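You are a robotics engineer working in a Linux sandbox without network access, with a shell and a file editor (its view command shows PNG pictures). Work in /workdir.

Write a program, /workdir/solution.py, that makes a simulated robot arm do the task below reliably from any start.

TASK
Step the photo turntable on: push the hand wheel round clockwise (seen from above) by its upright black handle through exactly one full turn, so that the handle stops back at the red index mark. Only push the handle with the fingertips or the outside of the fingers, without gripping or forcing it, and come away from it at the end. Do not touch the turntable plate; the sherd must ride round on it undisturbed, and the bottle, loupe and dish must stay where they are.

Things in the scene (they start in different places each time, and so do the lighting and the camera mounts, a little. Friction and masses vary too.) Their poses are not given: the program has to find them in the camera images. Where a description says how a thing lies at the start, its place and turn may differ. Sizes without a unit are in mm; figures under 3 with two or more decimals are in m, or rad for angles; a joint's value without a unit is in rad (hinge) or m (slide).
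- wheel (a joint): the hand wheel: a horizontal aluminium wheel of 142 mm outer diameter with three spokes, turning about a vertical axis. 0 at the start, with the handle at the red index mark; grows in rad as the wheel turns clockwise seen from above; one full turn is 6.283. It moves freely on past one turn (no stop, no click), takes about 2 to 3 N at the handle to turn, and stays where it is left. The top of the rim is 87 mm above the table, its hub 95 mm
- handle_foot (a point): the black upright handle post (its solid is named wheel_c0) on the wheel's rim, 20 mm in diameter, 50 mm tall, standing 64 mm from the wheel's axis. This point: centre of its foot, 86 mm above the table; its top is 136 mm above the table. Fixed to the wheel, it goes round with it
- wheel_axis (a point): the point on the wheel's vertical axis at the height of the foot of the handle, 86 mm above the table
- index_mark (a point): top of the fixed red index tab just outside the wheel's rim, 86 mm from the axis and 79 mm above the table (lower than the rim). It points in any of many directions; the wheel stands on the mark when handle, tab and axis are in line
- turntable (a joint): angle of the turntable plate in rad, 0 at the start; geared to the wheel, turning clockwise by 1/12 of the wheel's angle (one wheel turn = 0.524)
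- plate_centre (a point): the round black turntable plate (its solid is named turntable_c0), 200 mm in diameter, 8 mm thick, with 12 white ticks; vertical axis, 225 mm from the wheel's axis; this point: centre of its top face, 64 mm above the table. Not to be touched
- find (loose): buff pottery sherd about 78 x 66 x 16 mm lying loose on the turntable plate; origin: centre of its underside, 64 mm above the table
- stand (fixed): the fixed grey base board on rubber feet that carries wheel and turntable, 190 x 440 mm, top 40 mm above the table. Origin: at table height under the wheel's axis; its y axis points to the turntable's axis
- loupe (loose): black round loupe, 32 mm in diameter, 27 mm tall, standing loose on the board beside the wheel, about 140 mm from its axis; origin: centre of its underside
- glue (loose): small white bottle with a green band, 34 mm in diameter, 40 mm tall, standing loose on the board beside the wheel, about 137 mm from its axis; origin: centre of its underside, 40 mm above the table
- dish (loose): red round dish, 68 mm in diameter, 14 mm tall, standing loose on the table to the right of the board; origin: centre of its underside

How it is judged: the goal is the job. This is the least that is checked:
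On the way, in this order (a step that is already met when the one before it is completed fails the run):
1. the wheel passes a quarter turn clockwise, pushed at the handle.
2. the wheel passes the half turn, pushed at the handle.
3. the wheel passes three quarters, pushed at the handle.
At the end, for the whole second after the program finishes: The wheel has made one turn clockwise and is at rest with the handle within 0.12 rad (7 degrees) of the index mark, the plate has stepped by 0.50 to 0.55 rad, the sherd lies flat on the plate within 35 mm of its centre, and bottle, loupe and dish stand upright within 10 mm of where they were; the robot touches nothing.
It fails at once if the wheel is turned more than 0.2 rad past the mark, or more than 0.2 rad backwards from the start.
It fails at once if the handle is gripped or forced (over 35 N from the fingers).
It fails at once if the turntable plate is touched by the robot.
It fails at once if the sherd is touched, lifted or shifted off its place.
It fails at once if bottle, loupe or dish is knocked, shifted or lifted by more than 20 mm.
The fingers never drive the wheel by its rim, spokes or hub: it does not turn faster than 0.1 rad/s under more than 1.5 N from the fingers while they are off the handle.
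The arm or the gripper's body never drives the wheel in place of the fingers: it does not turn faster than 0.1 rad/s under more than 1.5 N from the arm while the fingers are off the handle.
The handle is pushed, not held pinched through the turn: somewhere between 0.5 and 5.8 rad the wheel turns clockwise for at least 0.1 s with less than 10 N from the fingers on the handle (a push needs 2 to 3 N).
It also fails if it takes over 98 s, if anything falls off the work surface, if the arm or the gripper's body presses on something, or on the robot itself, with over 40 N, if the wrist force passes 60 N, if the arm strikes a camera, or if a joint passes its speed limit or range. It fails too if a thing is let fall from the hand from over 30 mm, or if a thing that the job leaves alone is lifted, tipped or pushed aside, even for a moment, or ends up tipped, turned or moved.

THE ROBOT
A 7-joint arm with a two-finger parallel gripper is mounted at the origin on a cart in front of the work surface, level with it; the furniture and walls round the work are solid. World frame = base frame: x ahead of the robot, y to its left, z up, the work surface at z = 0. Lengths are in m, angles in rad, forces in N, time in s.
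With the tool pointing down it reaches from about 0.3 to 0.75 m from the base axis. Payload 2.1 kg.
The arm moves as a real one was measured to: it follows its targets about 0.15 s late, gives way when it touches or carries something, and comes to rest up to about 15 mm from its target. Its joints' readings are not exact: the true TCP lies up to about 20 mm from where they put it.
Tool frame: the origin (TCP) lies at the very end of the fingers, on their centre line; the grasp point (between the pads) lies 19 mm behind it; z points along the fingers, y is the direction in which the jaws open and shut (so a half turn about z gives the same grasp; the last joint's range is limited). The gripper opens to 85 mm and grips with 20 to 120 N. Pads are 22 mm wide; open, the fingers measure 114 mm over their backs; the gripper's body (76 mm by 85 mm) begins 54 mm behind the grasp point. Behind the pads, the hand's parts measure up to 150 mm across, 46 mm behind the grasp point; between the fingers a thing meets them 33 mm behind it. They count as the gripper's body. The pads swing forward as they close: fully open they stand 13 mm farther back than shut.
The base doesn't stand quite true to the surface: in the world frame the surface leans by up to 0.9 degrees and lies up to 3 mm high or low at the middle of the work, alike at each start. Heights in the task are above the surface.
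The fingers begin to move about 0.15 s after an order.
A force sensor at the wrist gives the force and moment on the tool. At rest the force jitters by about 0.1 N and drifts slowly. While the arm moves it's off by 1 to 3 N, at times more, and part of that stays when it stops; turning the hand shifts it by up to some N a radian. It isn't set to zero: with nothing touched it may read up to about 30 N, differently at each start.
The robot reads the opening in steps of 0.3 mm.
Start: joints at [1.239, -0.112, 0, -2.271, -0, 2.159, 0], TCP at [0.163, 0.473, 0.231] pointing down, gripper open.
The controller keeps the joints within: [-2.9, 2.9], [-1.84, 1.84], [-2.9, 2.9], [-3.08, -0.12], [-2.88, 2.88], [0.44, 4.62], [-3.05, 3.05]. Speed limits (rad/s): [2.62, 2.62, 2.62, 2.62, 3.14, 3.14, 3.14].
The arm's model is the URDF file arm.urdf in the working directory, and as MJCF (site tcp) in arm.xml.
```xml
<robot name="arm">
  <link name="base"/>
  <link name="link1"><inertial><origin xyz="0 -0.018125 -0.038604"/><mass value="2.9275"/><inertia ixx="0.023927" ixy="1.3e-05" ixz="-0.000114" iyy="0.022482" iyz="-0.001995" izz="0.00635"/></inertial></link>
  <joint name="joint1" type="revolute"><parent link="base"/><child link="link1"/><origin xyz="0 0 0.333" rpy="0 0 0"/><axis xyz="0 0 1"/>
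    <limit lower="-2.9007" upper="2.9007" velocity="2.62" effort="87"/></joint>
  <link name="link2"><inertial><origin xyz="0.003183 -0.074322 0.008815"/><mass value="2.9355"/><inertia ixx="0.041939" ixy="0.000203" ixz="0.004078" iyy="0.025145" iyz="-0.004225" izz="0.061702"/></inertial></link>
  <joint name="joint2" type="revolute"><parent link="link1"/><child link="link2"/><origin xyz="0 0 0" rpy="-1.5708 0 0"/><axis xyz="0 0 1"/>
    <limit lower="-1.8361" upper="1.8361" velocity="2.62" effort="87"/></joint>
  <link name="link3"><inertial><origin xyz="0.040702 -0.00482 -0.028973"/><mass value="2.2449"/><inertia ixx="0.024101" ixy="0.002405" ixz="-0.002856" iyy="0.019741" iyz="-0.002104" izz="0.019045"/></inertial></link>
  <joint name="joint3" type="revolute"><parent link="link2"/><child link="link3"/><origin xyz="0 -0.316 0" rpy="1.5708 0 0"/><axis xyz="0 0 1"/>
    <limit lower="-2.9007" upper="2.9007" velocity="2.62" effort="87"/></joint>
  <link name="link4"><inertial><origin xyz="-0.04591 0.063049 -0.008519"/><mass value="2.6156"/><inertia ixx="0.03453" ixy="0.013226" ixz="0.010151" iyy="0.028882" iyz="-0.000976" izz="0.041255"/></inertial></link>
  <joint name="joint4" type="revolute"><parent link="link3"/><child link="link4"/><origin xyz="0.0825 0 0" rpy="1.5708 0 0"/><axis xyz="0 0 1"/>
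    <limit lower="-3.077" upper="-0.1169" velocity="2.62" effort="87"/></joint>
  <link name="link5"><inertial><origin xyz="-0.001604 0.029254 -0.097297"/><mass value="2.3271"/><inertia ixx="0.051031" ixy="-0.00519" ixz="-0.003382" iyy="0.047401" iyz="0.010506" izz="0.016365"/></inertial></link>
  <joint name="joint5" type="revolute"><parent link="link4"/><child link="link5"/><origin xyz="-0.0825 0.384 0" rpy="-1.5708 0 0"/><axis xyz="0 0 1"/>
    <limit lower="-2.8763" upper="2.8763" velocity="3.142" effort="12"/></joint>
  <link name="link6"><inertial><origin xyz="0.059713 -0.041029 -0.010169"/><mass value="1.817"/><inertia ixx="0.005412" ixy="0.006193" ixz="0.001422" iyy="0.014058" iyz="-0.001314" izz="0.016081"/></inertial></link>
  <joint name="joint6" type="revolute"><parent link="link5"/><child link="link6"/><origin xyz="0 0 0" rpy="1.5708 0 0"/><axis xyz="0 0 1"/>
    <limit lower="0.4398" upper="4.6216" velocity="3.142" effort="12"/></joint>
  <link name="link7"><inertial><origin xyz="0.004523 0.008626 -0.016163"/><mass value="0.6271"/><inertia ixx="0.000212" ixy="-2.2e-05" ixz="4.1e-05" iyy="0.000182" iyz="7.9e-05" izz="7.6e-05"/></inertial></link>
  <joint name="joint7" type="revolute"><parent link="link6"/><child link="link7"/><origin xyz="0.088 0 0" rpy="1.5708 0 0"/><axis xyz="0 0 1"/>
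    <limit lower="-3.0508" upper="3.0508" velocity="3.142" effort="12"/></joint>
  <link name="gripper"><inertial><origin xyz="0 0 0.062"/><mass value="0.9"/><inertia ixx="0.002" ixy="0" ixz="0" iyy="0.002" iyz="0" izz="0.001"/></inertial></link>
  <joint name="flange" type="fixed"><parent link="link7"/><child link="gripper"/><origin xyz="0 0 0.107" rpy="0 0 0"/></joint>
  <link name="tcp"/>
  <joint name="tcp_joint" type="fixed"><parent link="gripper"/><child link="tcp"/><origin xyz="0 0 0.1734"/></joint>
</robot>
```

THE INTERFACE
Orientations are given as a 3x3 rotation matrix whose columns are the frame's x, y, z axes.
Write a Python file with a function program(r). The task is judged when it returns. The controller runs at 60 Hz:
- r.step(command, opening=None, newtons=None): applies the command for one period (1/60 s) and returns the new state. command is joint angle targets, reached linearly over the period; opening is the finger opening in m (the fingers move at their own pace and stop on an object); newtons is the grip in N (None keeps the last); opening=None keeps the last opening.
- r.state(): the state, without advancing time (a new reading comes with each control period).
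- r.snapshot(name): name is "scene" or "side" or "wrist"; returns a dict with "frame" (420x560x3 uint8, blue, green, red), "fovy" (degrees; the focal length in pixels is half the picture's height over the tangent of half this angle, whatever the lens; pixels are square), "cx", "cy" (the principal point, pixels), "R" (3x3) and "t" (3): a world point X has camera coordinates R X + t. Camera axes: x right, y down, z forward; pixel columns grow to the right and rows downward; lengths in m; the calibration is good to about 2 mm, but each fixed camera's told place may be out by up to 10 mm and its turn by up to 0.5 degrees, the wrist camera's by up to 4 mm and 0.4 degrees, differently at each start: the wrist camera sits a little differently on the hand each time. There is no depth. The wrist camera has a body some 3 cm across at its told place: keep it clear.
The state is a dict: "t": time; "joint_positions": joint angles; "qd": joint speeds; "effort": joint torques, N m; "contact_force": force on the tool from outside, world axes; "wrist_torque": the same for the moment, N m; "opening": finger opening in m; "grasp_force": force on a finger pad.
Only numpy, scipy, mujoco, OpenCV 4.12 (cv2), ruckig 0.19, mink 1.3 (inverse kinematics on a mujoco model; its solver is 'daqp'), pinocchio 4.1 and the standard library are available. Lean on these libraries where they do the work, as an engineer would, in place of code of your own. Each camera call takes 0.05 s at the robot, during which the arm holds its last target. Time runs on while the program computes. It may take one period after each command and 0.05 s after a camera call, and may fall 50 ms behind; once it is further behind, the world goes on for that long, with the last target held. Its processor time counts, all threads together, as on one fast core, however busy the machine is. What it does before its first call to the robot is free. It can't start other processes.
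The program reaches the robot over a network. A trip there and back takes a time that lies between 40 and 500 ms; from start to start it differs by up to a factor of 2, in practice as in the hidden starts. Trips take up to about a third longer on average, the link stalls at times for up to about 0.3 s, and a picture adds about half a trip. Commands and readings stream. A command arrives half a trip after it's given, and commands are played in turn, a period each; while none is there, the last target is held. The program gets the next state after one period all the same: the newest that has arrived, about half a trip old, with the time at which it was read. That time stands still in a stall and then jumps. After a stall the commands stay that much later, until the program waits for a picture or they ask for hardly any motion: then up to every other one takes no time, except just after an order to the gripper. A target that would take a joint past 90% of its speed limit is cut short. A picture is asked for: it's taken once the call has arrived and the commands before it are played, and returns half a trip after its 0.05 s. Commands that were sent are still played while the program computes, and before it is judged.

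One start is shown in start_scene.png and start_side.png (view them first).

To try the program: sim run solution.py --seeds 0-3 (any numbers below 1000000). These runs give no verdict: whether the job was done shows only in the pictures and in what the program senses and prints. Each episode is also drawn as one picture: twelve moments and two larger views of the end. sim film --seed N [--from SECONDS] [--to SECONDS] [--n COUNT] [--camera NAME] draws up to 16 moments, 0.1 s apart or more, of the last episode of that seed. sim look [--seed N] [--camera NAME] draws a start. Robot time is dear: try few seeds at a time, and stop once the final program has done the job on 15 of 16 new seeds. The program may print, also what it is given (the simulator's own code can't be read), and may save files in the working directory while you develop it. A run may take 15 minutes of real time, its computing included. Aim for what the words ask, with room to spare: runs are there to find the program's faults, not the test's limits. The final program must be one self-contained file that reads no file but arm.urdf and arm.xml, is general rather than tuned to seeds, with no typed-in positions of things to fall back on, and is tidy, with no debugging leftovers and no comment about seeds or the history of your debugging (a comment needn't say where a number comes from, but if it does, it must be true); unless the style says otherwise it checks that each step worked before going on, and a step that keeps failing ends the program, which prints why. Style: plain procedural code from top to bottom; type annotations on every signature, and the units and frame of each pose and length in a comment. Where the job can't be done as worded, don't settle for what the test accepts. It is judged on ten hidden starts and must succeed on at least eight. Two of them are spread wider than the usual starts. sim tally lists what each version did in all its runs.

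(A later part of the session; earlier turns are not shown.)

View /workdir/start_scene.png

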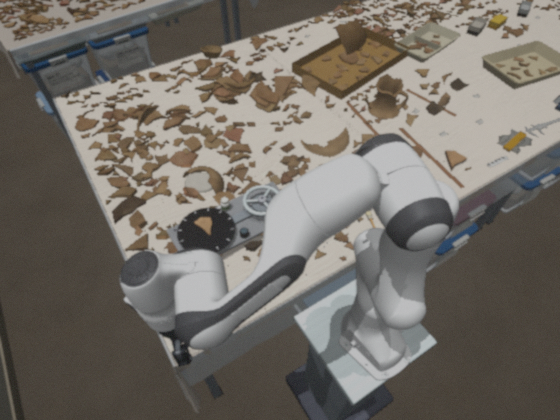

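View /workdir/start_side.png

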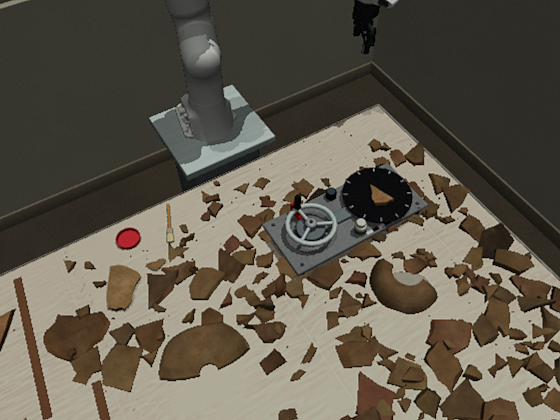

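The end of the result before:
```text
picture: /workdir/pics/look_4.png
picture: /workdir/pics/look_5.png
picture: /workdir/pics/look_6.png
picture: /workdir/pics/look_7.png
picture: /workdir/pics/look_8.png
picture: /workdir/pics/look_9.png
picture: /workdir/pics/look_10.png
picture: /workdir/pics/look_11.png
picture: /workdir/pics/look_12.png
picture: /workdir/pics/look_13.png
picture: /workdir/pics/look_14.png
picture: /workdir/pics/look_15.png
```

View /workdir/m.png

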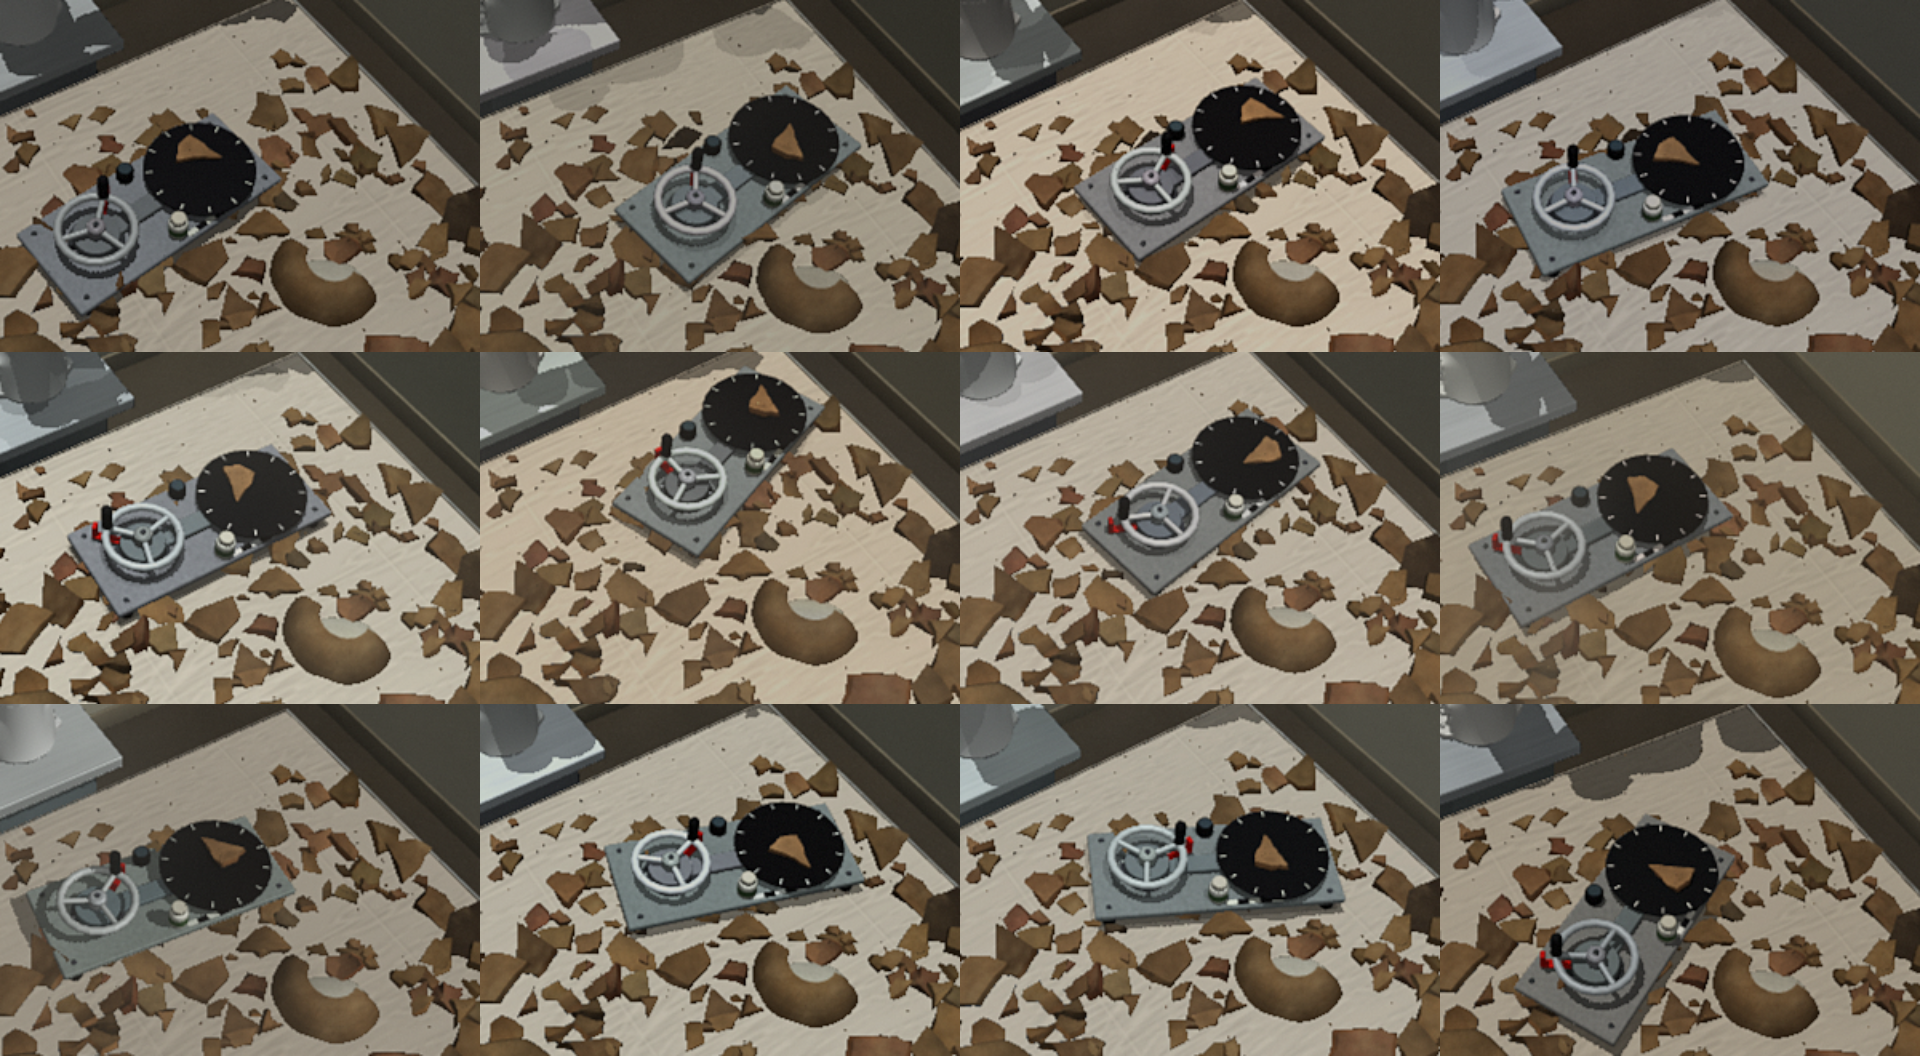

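```bash
cd /workdir; mkdir -p data; cat > e0.py <<'E'
import pickle,numpy as np,time
def program(r):
    s=r.state(); print(s)
    q=np.array(s['joint_positions'])
    out={'s0':s}
    for n in ('side','scene','wrist'):
        out[n]=r.snapshot(n); print(n,r.state()['t'],{k:v for k,v in out[n].items() if k!='frame'})
    for i in range(100): s=r.step(q,0.0,20)
    out['wrist_shut']=r.snapshot('wrist'); out['s1']=r.state(); print(r.state())
    pickle.dump(out,open('data/e0.pkl','wb'))
E
sim run e0.py --seeds 3; python -c "
import pickle,cv2,numpy as np,mujoco
o=pickle.load(open('data/e0.pkl','rb'))
cv2.imwrite('m.png',cv2.resize(np.hstack([o['wrist']['frame'],o['wrist_shut']['frame']]),None,fx=1.6,fy=1.6))
m=mujoco.MjModel.from_xml_path('arm.xml');d=mujoco.MjData(m)
np.set_printoptions(precision=4,suppress=True)
for s,c in ((o['s0'],o['wrist']),(o['s1'],o['wrist_shut'])):
  d.qpos[:]=s['joint_positions'];mujoco.mj_kinematics(m,d)
  p=d.site_xpos[0];R=d.site_xmat[0].reshape(3,3);print(p,R)
  Rc=np.array(c['R']);t=np.array(c['t']);print('cam in tool',R.T@(-Rc.T@t-p),R.T@Rc.T)
for n in ('side','scene'): print(-np.array(o[n]['R']).T@o[n]['t'])
"
```

View /workdir/m.png

```text
seed 3: ran (4.0 s)
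  peaks (forces smoothed over 0.04 s; joint_speed as a share of its limit): {'wrist_N': 0.11, 'joint_speed': 0.0}
  printed:
    {'t': 0.0, 'joint_positions': array([ 1.23900153e+00, -1.08322963e-01,  3.60297166e-06, -2.27018637e+00,
            4.46138544e-06,  2.15930977e+00,  1.34328827e-06]), 'qd': array([ 5.81429531e-05,  1.42367388e-03, -2.57223789e-04, -9.63943227e-04,
           -1.59416100e-04, -7.39107364e-04,  4.49494882e-05]), 'effort': array([  0.31662837, -27.54266169,   0.23133089,  23.118417  ,
             0.66760842,   2.43439453,  -0.04498192]), 'contact_force': array([ 5.31864939, -0.07853115,  0.38507705]), 'wrist_torque': array([-0.00066777, -0.07405944, -0.04125157]), 'grasp_force': 0.0, 'opening': 0.08544900000000001}
    side 0.1833 {'fovy': 41.49593031168618, 'cx': 284.85363408479293, 'cy': 206.91603607800317, 'R': array([[ 0.51416567,  0.85756369,  0.01477087],
           [ 0.70173908, -0.41071182, -0.58213234],
           [-0.49314899,  0.30967776, -0.81295988]]), 't': array([-0.24204187, -0.28916877,  1.84266469])}
    scene 0.4167 {'fovy': 57.01126975746385, 'cx': 283.1134231736241, 'cy': 219.27565992689262, 'R': array([[-0.50616773, -0.86234909,  0.01217659],
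           [-0.66813498,  0.38316527, -0.63779309],
           [ 0.54533465, -0.33096589, -0.77011149]]), 't': array([0.23387093, 0.35788654, 1.15556453])}
    wrist 0.7 {'fovy': 67.8978465392191, 'cx': 276.0186918608518, 'cy': 210.21537747448716, 'R': array([[-0.94550581,  0.32560186,  0.00148011],
           [ 0.3134891 ,  0.90908461,  0.2743898 ],
           [ 0.08799629,  0.25990115, -0.96161741]]), 't': array([-0.00894256, -0.51562283,  0.24001176])}
    {'t': 2.6417, 'joint_positions': array([ 1.23900200e+00, -1.06589167e-01,  7.37572656e-06, -2.27018814e+00,
           -2.54054027e-06,  2.15931066e+00,  7.55613783e-07]), 'qd': array([-1.75983415e-04, -9.65820840e-05, -9.66300999e-04,  6.17409699e-04,
            1.08603098e-04, -5.02926289e-04, -5.57593363e-04]), 'effort': array([  0.31615771, -27.34313664,   0.23518364,  22.99981363,
             0.66269324,   2.40199187,  -0.05526311]), 'contact_force': array([ 5.24792608, -0.22923421,  0.3048229 ]), 'wrist_torque': array([-0.00299609, -0.07163166, -0.03524194]), 'grasp_force': 0.0, 'opening': 0.0}
seed 3 drawn, picture: /workdir/pics/film_1_3.png
1 run
[0.1629 0.4727 0.23  ] [[ 0.3257  0.9455 -0.0008]
 [ 0.9455 -0.3257 -0.0024]
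 [-0.0026 -0.     -1.    ]]
cam in tool [-0.0704 -0.0084 -0.1422] [[-0.0001  0.9609  0.2768]
 [-1.      0.0003 -0.0015]
 [-0.0015 -0.2768  0.9609]]
[0.1628 0.4725 0.2291] [[ 0.3257  0.9455 -0.0014]
 [ 0.9455 -0.3257 -0.0041]
 [-0.0043 -0.     -1.    ]]
cam in tool [-0.0704 -0.0084 -0.1422] [[-0.0001  0.9609  0.2768]
 [-1.      0.0003 -0.0015]
 [-0.0015 -0.2768  0.9609]]
[ 1.2361 -0.4818  1.3333]
[-0.2727  0.447   1.1153]
```

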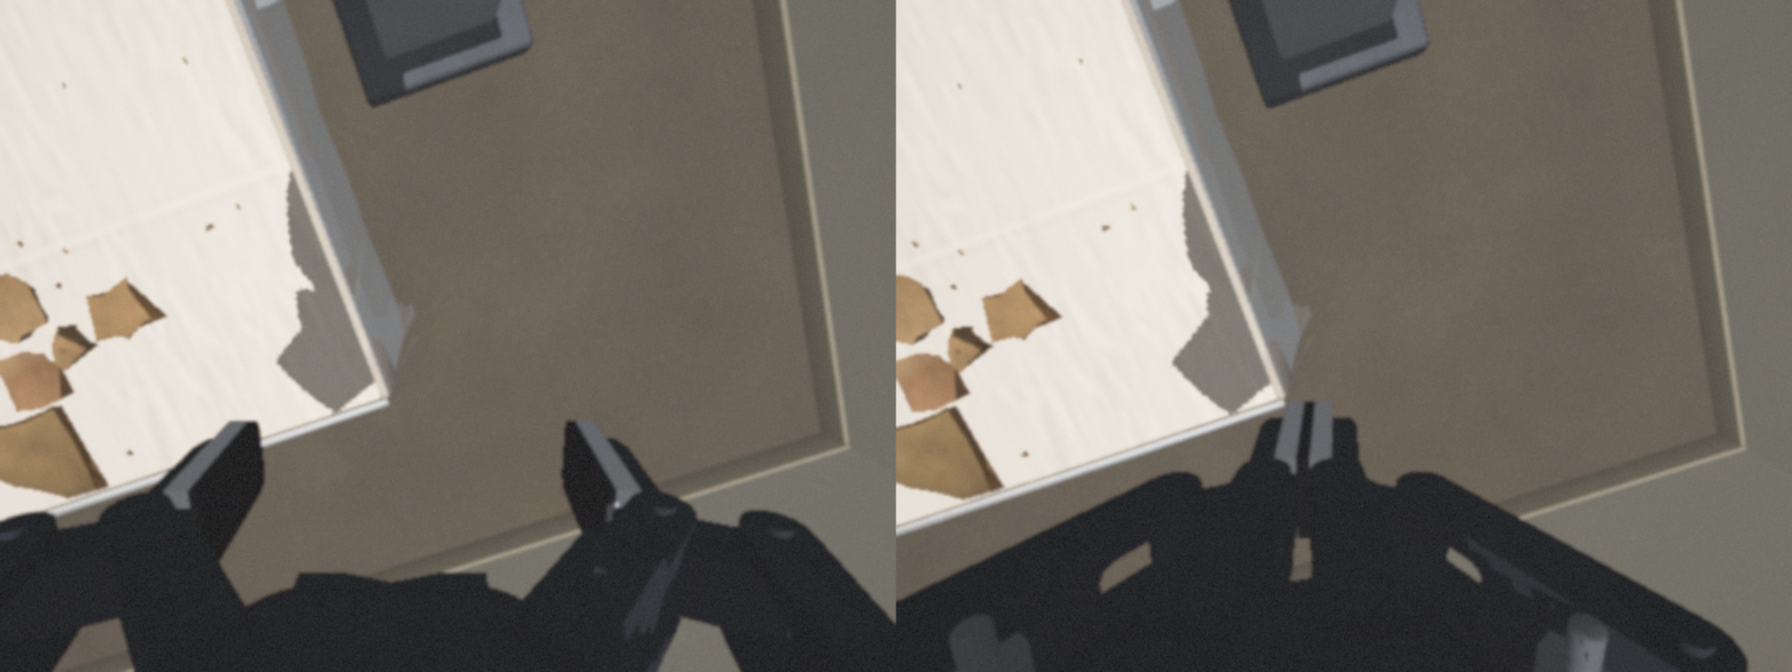

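```bash
cd /workdir; cat > lib0.py <<'E'
import cv2, numpy as np, mujoco, mink, ruckig
def project(shot, P):
    f=shot['frame'].shape[0]/2/np.tan(np.radians(shot['fovy'])/2)
    c=P@np.asarray(shot['R']).T+shot['t']
    return f*c[...,:2]/np.maximum(c[...,2:],1e-3)+[shot['cx'],shot['cy']]
def sample(shot,img,P):
    uv=project(shot,P).astype(np.float32)
    return cv2.remap(img,uv[...,0],uv[...,1],cv2.INTER_LINEAR)
def coarse(shot):
    res=0.002
    xs=np.arange(0.2,0.9,res);ys=np.arange(-0.5,0.55,res)
    X,Y=np.meshgrid(xs,ys,indexing='ij');P=np.dstack([X,Y,np.full_like(X,0.082)])
    g=sample(shot,np.log(shot['frame'].min(2).astype(np.float32)+20),P)
    g=cv2.GaussianBlur(g,(0,0),1.0)
    sc=np.zeros_like(g);n=36
    def sh(r,a): return np.roll(g,(-int(round(r*np.cos(a)/res)),-int(round(r*np.sin(a)/res))),(0,1))
    for a in np.arange(n)*2*np.pi/n:
        sc+=np.clip(sh(.064,a)-np.maximum(sh(.051,a),sh(.077,a)),-.15,.15)/.15/n
    i=np.unravel_index(sc.argmax(),sc.shape)
    s2=sc.copy();s2[max(0,i[0]-10):i[0]+10,max(0,i[1]-10):i[1]+10]=-1
    return P[i],sc[i],s2.max()
model=mujoco.MjModel.from_xml_path('arm.xml');conf=mink.Configuration(model)
tt=mink.FrameTask('tcp','site',1.0,1.0);pt=mink.PostureTask(model,[0,0,.3,0,0,0,0]);pt.set_target(np.zeros(7))
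def rot(y): return np.array([[np.cos(y),np.sin(y),0],[np.sin(y),-np.cos(y),0],[0,0,-1]])
def ik(p,yaw,q,n=3):
    conf.update(q);tt.set_target(mink.SE3.from_rotation_and_translation(mink.SO3.from_matrix(rot(yaw)),p))
    for _ in range(n): conf.integrate_inplace(mink.solve_ik(conf,[tt,pt],1.0,'daqp',1e-6),1.0)
    return conf.q.copy()
d=mujoco.MjData(model)
def fk(q):
    d.qpos[:]=q;mujoco.mj_kinematics(model,d);return d.site_xpos[0].copy(),d.site_xmat[0].reshape(3,3).copy()
E
python -c "
from lib0 import *
import pickle,time
o=pickle.load(open('data/e0.pkl','rb'));s=o['side']
print(coarse(s))
for f in ['start_side.png','pics/look_2.png']+[f'pics/look_{i}.png' for i in range(4,16)]:
  s['frame']=cv2.imread(f);t=time.time();print(coarse(s),time.time()-t)
"
cat lib0.py > e1.py; cat >> e1.py <<'E'
import pickle
def program(r):
    log=[];shots=[]
    s=r.state();q=np.array(s['joint_positions']);side=r.snapshot('side')
    c,a,b=coarse(side);print(c,a,b)
    cur=np.r_[fk(q)[0],q[0]-q[6]]
    def go(f,T):
        nonlocal q,cur
        for k in range(int(T*60)):
            u=(k+1)/int(T*60);u=u*u*(3-2*u);cur=f(u)
            q=ik(cur[:3],cur[3],q,2);st=r.step(q,0.0,20);log.append((cur.copy(),q.copy(),st))
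    def line(b,T):
        a=cur.copy();go(lambda u:a+(np.array(b)-a)*u,T)
    def look(w=0.6):
        line(cur,w);shots.append((r.snapshot('wrist'),r.state(),cur.copy()))
    q1=np.arctan2(c[1],c[0])
    def circ(psi,z): # finger behind the handle
        ph=psi-np.pi/2
        return np.array([c[0]+.064*np.cos(ph)+.021*np.cos(psi),c[1]+.064*np.sin(ph)+.021*np.sin(psi),z,psi])
    line([c[0],c[1],.25,q1],3.5);look()
    line([c[0],c[1],.19,q1],1.5);look()
    line(circ(q1+2.7,.18),3);look()
    for k in range(6):
        p0=cur[3];go(lambda u:circ(p0-.9*u,.18),2.5);look()
    pickle.dump(dict(log=log,shots=shots,side=side,c=c),open(f'data/e1_{int(c[0]*1000)}_{int(c[1]*1000)}.pkl','wb'))
E
sim run e1.py --seeds 3,7; ls data
```

```text
(array([ 0.564, -0.136,  0.082]), np.float32(0.81629133), np.float32(0.22120972))
(array([0.56 , 0.026, 0.082]), np.float32(0.92280865), np.float32(0.20462611)) 0.046404361724853516
(array([0.524, 0.092, 0.082]), np.float32(0.85970676), np.float32(0.17625831)) 0.044281005859375
(array([ 0.564, -0.136,  0.082]), np.float32(0.8168144), np.float32(0.21100156)) 0.0492854118347168
(array([0.618, 0.064, 0.082]), np.float32(0.8888892), np.float32(0.2018343)) 0.0483698844909668
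(array([0.566, 0.05 , 0.082]), np.float32(0.86489314), np.float32(0.2170142)) 0.049176692962646484
(array([ 0.548, -0.054,  0.082]), np.float32(0.86529684), np.float32(0.19924945)) 0.048958539962768555
(array([ 0.532, -0.026,  0.082]), np.float32(0.8884654), np.float32(0.1996653)) 0.0466153621673584
(array([0.484, 0.136, 0.082]), np.float32(0.8888892), np.float32(0.20509185)) 0.049718379974365234
(array([0.542, 0.08 , 0.082]), np.float32(0.704108), np.float32(0.19707349)) 0.04582381248474121
(array([ 0.516, -0.088,  0.082]), np.float32(0.83600855), np.float32(0.23589188)) 0.0502629280090332
(array([ 0.516, -0.1  ,  0.082]), np.float32(0.79759425), np.float32(0.19590876)) 0.047676801681518555
(array([0.524, 0.076, 0.082]), np.float32(0.8488469), np.float32(0.17177089)) 0.049835920333862305
(array([0.514, 0.074, 0.082]), np.float32(0.86633456), np.float32(0.17657702)) 0.05249500274658203
(array([ 0.654, -0.074,  0.082]), np.float32(0.777778), np.float32(0.20288062)) 0.047560930252075195
seed 3: ran (32.35 s, 0.05 s of it while the program computed)
  peaks (forces smoothed over 0.04 s; joint_speed as a share of its limit): {'wrist_N': 0.78, 'joint_speed': 0.41}
  printed:
    [ 0.564 -0.136  0.082] 0.81629133 0.22120972
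seed 7: ran (32.22 s, 0.08 s of it while the program computed)
  peaks (forces smoothed over 0.04 s; joint_speed as a share of its limit): {'wrist_N': 2.06, 'joint_speed': 0.41}
  printed:
    [ 0.502 -0.036  0.082] 0.8888892 0.21995987
seed 3 drawn, picture: /workdir/pics/film_3_3.png
seed 7 drawn, picture: /workdir/pics/film_3_7.png
2 run
e0.pkl
e1_502_-35.pkl
e1_564_-135.pkl
```

```bash
cd /workdir; cat > v1.py <<'E'
from lib0 import *
import pickle,glob
np.set_printoptions(precision=4,suppress=True,linewidth=150)
for k,f in enumerate(sorted(glob.glob('data/e1*'))):
  o=pickle.load(open(f,'rb'))
  ims=[s[0]['frame'] for s in o['shots']]
  cv2.imwrite(f'm{k}.png',np.vstack([np.hstack(ims[i:i+3]) for i in (0,3,6)]))
  for sh,st,cur in o['shots']:
    p,R=fk(st['joint_positions']);Rc=sh['R'];print(round(st['t'],2),(p-cur[:3])*1000,R[:2,2],np.arctan2(R[1,0],R[0,0])-cur[3],R.T@(-Rc.T@sh['t']-p),st['contact_force'])
  import matplotlib;matplotlib.use('Agg');import matplotlib.pyplot as plt
  L=o['log'];ref=np.array([l[0] for l in L]);me=np.array([fk(l[2]['joint_positions'])[0] for l in L])
  fig,ax=plt.subplots(3,figsize=(16,11));ax[0].plot((me-ref[:,:3])*1000);ax[0].set_ylim(-20,20);ax[0].grid()
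  ax[1].plot(np.array([l[2]['joint_positions']-l[1] for l in L]));ax[1].set_ylim(-.03,.03);ax[1].legend('1234567');ax[2].plot([l[2]['contact_force'] for l in L]);plt.savefig(f'p{k}.png')
E
python v1.py
```

View /workdir/m0.png

```text
4.62 [ 1.9888  0.0181 -3.3238] [0.0236 0.0001] 0.02202055699109908 [-0.0704 -0.0084 -0.1422] [  2.7949 -10.9439   1.224 ]
6.97 [-2.7977  0.2373 -0.3342] [-0.0192  0.002 ] 0.021827402140409832 [-0.0704 -0.0084 -0.1422] [  2.9835 -10.8771   1.6653]
10.84 [-8.1585 -0.9422 -1.5488] [-0.0197 -0.0011] -0.01852130135450336 [-0.0704 -0.0085 -0.1422] [  2.6291 -10.54     1.1746]
14.17 [-2.5552  1.352  -2.3907] [ 0.0074 -0.0001] 0.023134852162774777 [-0.0704 -0.0084 -0.1422] [  2.9407 -10.5231   1.1114]
17.52 [ 2.6047  0.9058 -2.3955] [ 0.0138 -0.0017] 0.022912309882084037 [-0.0704 -0.0084 -0.1422] [  3.0354 -10.7108   0.9391]
20.84 [ 3.3768  0.639  -4.0524] [-0.0119  0.0022] 0.022965987932457882 [-0.0704 -0.0084 -0.1422] [  3.1607 -11.0356   1.1354]
24.2 [-0.4716 -1.9876 -3.215 ] [-0.0259  0.0052] 0.019678804329722133 [-0.0704 -0.0084 -0.1422] [  3.0436 -11.3278   1.0071]
27.52 [-1.2386 -1.7351 -3.3925] [-0.0307  0.0025] 0.019664544354629054 [-0.0704 -0.0084 -0.1422] [  2.7147 -11.1585   1.1831]
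30.86 [-7.1828 -2.0344 -1.7643] [-0.0161 -0.0008] 0.01998085242161185 [-0.0704 -0.0085 -0.1422] [  2.3224 -10.6506   1.1094]
Traceback (most recent call last):
  File "/workdir/v1.py", line 10, in <module>
    import matplotlib;matplotlib.use('Agg');import matplotlib.pyplot as plt
    ^^^^^^^^^^^^^^^^^
ModuleNotFoundError: No module named 'matplotlib'
```

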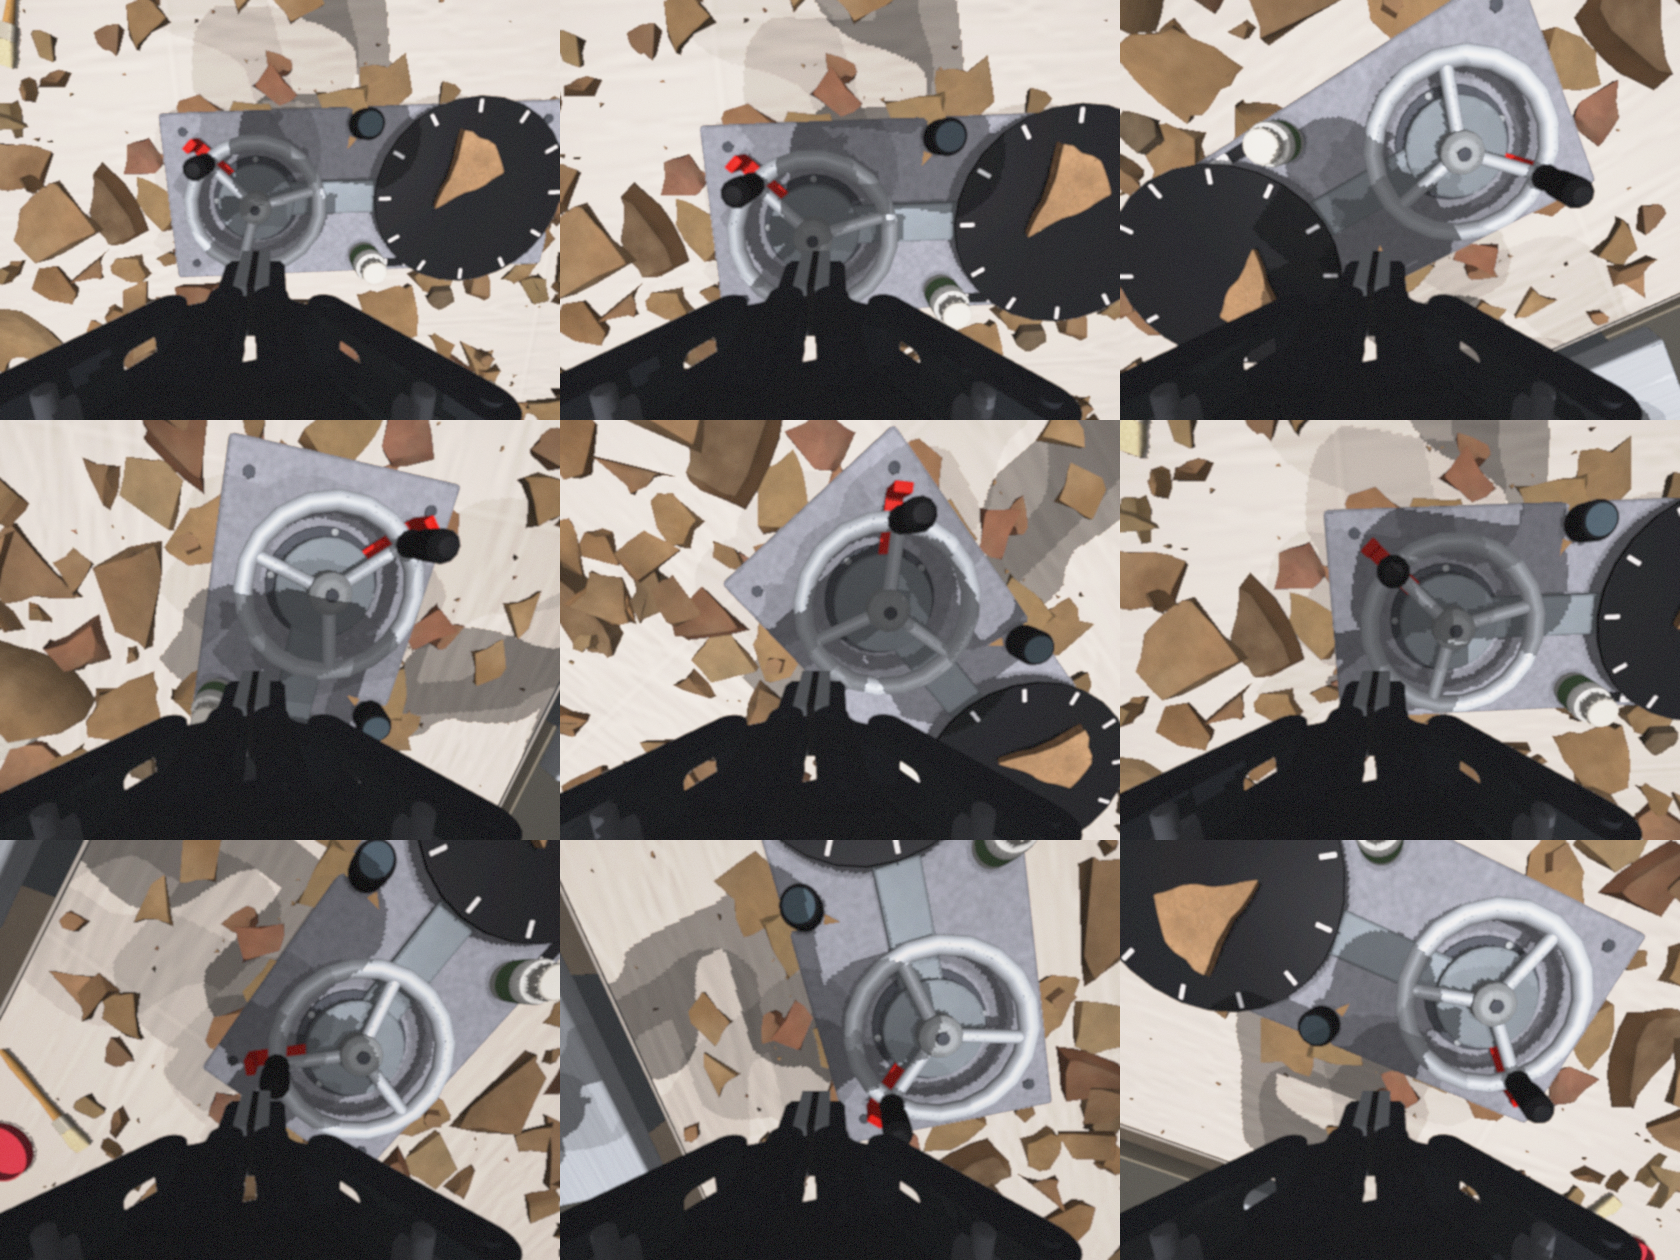

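```bash
cd /workdir; cat > plot.py <<'E'
import cv2,numpy as np
C=[(255,0,0),(0,160,0),(0,0,255),(200,200,0),(200,0,200),(0,170,255),(0,0,0)]
def plot(panels,fn,W=1600,H=300):
    out=[]
    for name,Y,lim in panels:
        Y=np.array(Y,float).reshape(len(Y),-1);im=np.full((H,W,3),255,np.uint8)
        for g in np.linspace(0,H-1,9): cv2.line(im,(0,int(g)),(W,int(g)),(220,220,220))
        for g in range(0,len(Y),300): cv2.line(im,(int(g*W/len(Y)),0),(int(g*W/len(Y)),H),(220,220,220))
        cv2.line(im,(0,H//2),(W,H//2),(120,120,120));cv2.line(im,(0,0),(W,0),(0,0,0),2)
        for j in range(Y.shape[1]):
            p=np.c_[np.arange(len(Y))*W/len(Y),np.clip(H/2-Y[:,j]/lim*H/2,-5,H+5)].astype(np.int32);cv2.polylines(im,[p],False,C[j],1,cv2.LINE_AA)
        cv2.putText(im,f'{name} +-{lim}',(5,18),0,.6,(0,0,0));out.append(im)
    cv2.imwrite(fn,np.vstack(out))
E
sed -i '/import matplotlib/d;/fig,ax/d;/ax\[1\]/d' v1.py; cat >> v1.py <<'E'
  from plot import plot
  qq=np.array([l[1] for l in L]);qm=np.array([l[2]['joint_positions'] for l in L]);F=np.array([l[2]['contact_force'] for l in L])
  lag=[np.abs(qm[n:,6]-qq[:len(qq)-n,6]).mean() for n in range(60)];n=int(np.argmin(lag));print('lag',n)
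  plot([('xyz',(me[n:]-ref[:-n,:3])*1000,12),('q',qm[n:]-qq[:-n],.04),('qd',np.diff(qq,axis=0)[:-n]*60,.2),('F',F-F[0],4)],f'p{k}.png')
  cv2.imwrite(f'z{k}.png',cv2.resize(np.vstack([np.hstack([ims[3][50:300,220:480],ims[5][50:300,220:480]]),np.hstack([ims[6][80:330,220:480],ims[8][50:300,240:500]])]),None,fx=3,fy=3,interpolation=cv2.INTER_CUBIC))
E
python v1.py | tail -11
```

View /workdir/p0.png

View /workdir/z0.png

View /workdir/m1.png

```text
lag 24
4.53 [ 1.8338 -0.5395 -3.2409] [ 0.0218 -0.0067] 0.022112748744568395 [-0.0704 -0.0085 -0.1422] [ 4.9738 -0.3645  0.2881]
6.89 [-2.5768  0.2185 -0.5645] [-0.019   0.0019] 0.021837633029423098 [-0.0704 -0.0085 -0.1421] [ 5.3249 -0.4268  0.3985]
10.76 [-8.2722  0.6375 -1.6298] [-0.0193  0.0031] -0.018548732724625427 [-0.0704 -0.0085 -0.1421] [ 4.813  -0.3081  0.0298]
14.16 [-0.2364  1.1802 -2.755 ] [ 0.0172 -0.0032] 0.022598351413319007 [-0.0704 -0.0084 -0.1422] [5.1565 0.0949 0.2135]
17.55 [ 3.3831  0.0901 -2.7923] [ 0.0167 -0.0047] 0.02277147670455948 [-0.0704 -0.0084 -0.1422] [ 5.4455 -0.0328  0.1914]
20.88 [ 1.8793  0.4294 -3.9242] [-0.0206  0.0072] 0.022701173469308666 [-0.0704 -0.0084 -0.1421] [ 5.5081 -0.2332  0.1039]
24.23 [-0.0007 -2.0844 -3.6902] [-0.0235  0.0084] 0.019986306859135716 [-0.0704 -0.0084 -0.1422] [ 5.1225 -0.3609  0.1158]
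27.59 [-0.6959 -1.5932 -3.9157] [-0.0282  0.0073] 0.019964534771502063 [-0.0704 -0.0085 -0.1422] [ 5.2018 -0.5527 -0.0123]
30.89 [-6.5489 -0.7274 -1.95  ] [-0.0112  0.0018] 0.020245080088704626 [-0.0704 -0.0085 -0.1422] [ 5.0518 -0.2265  0.1772]
lag 25
```

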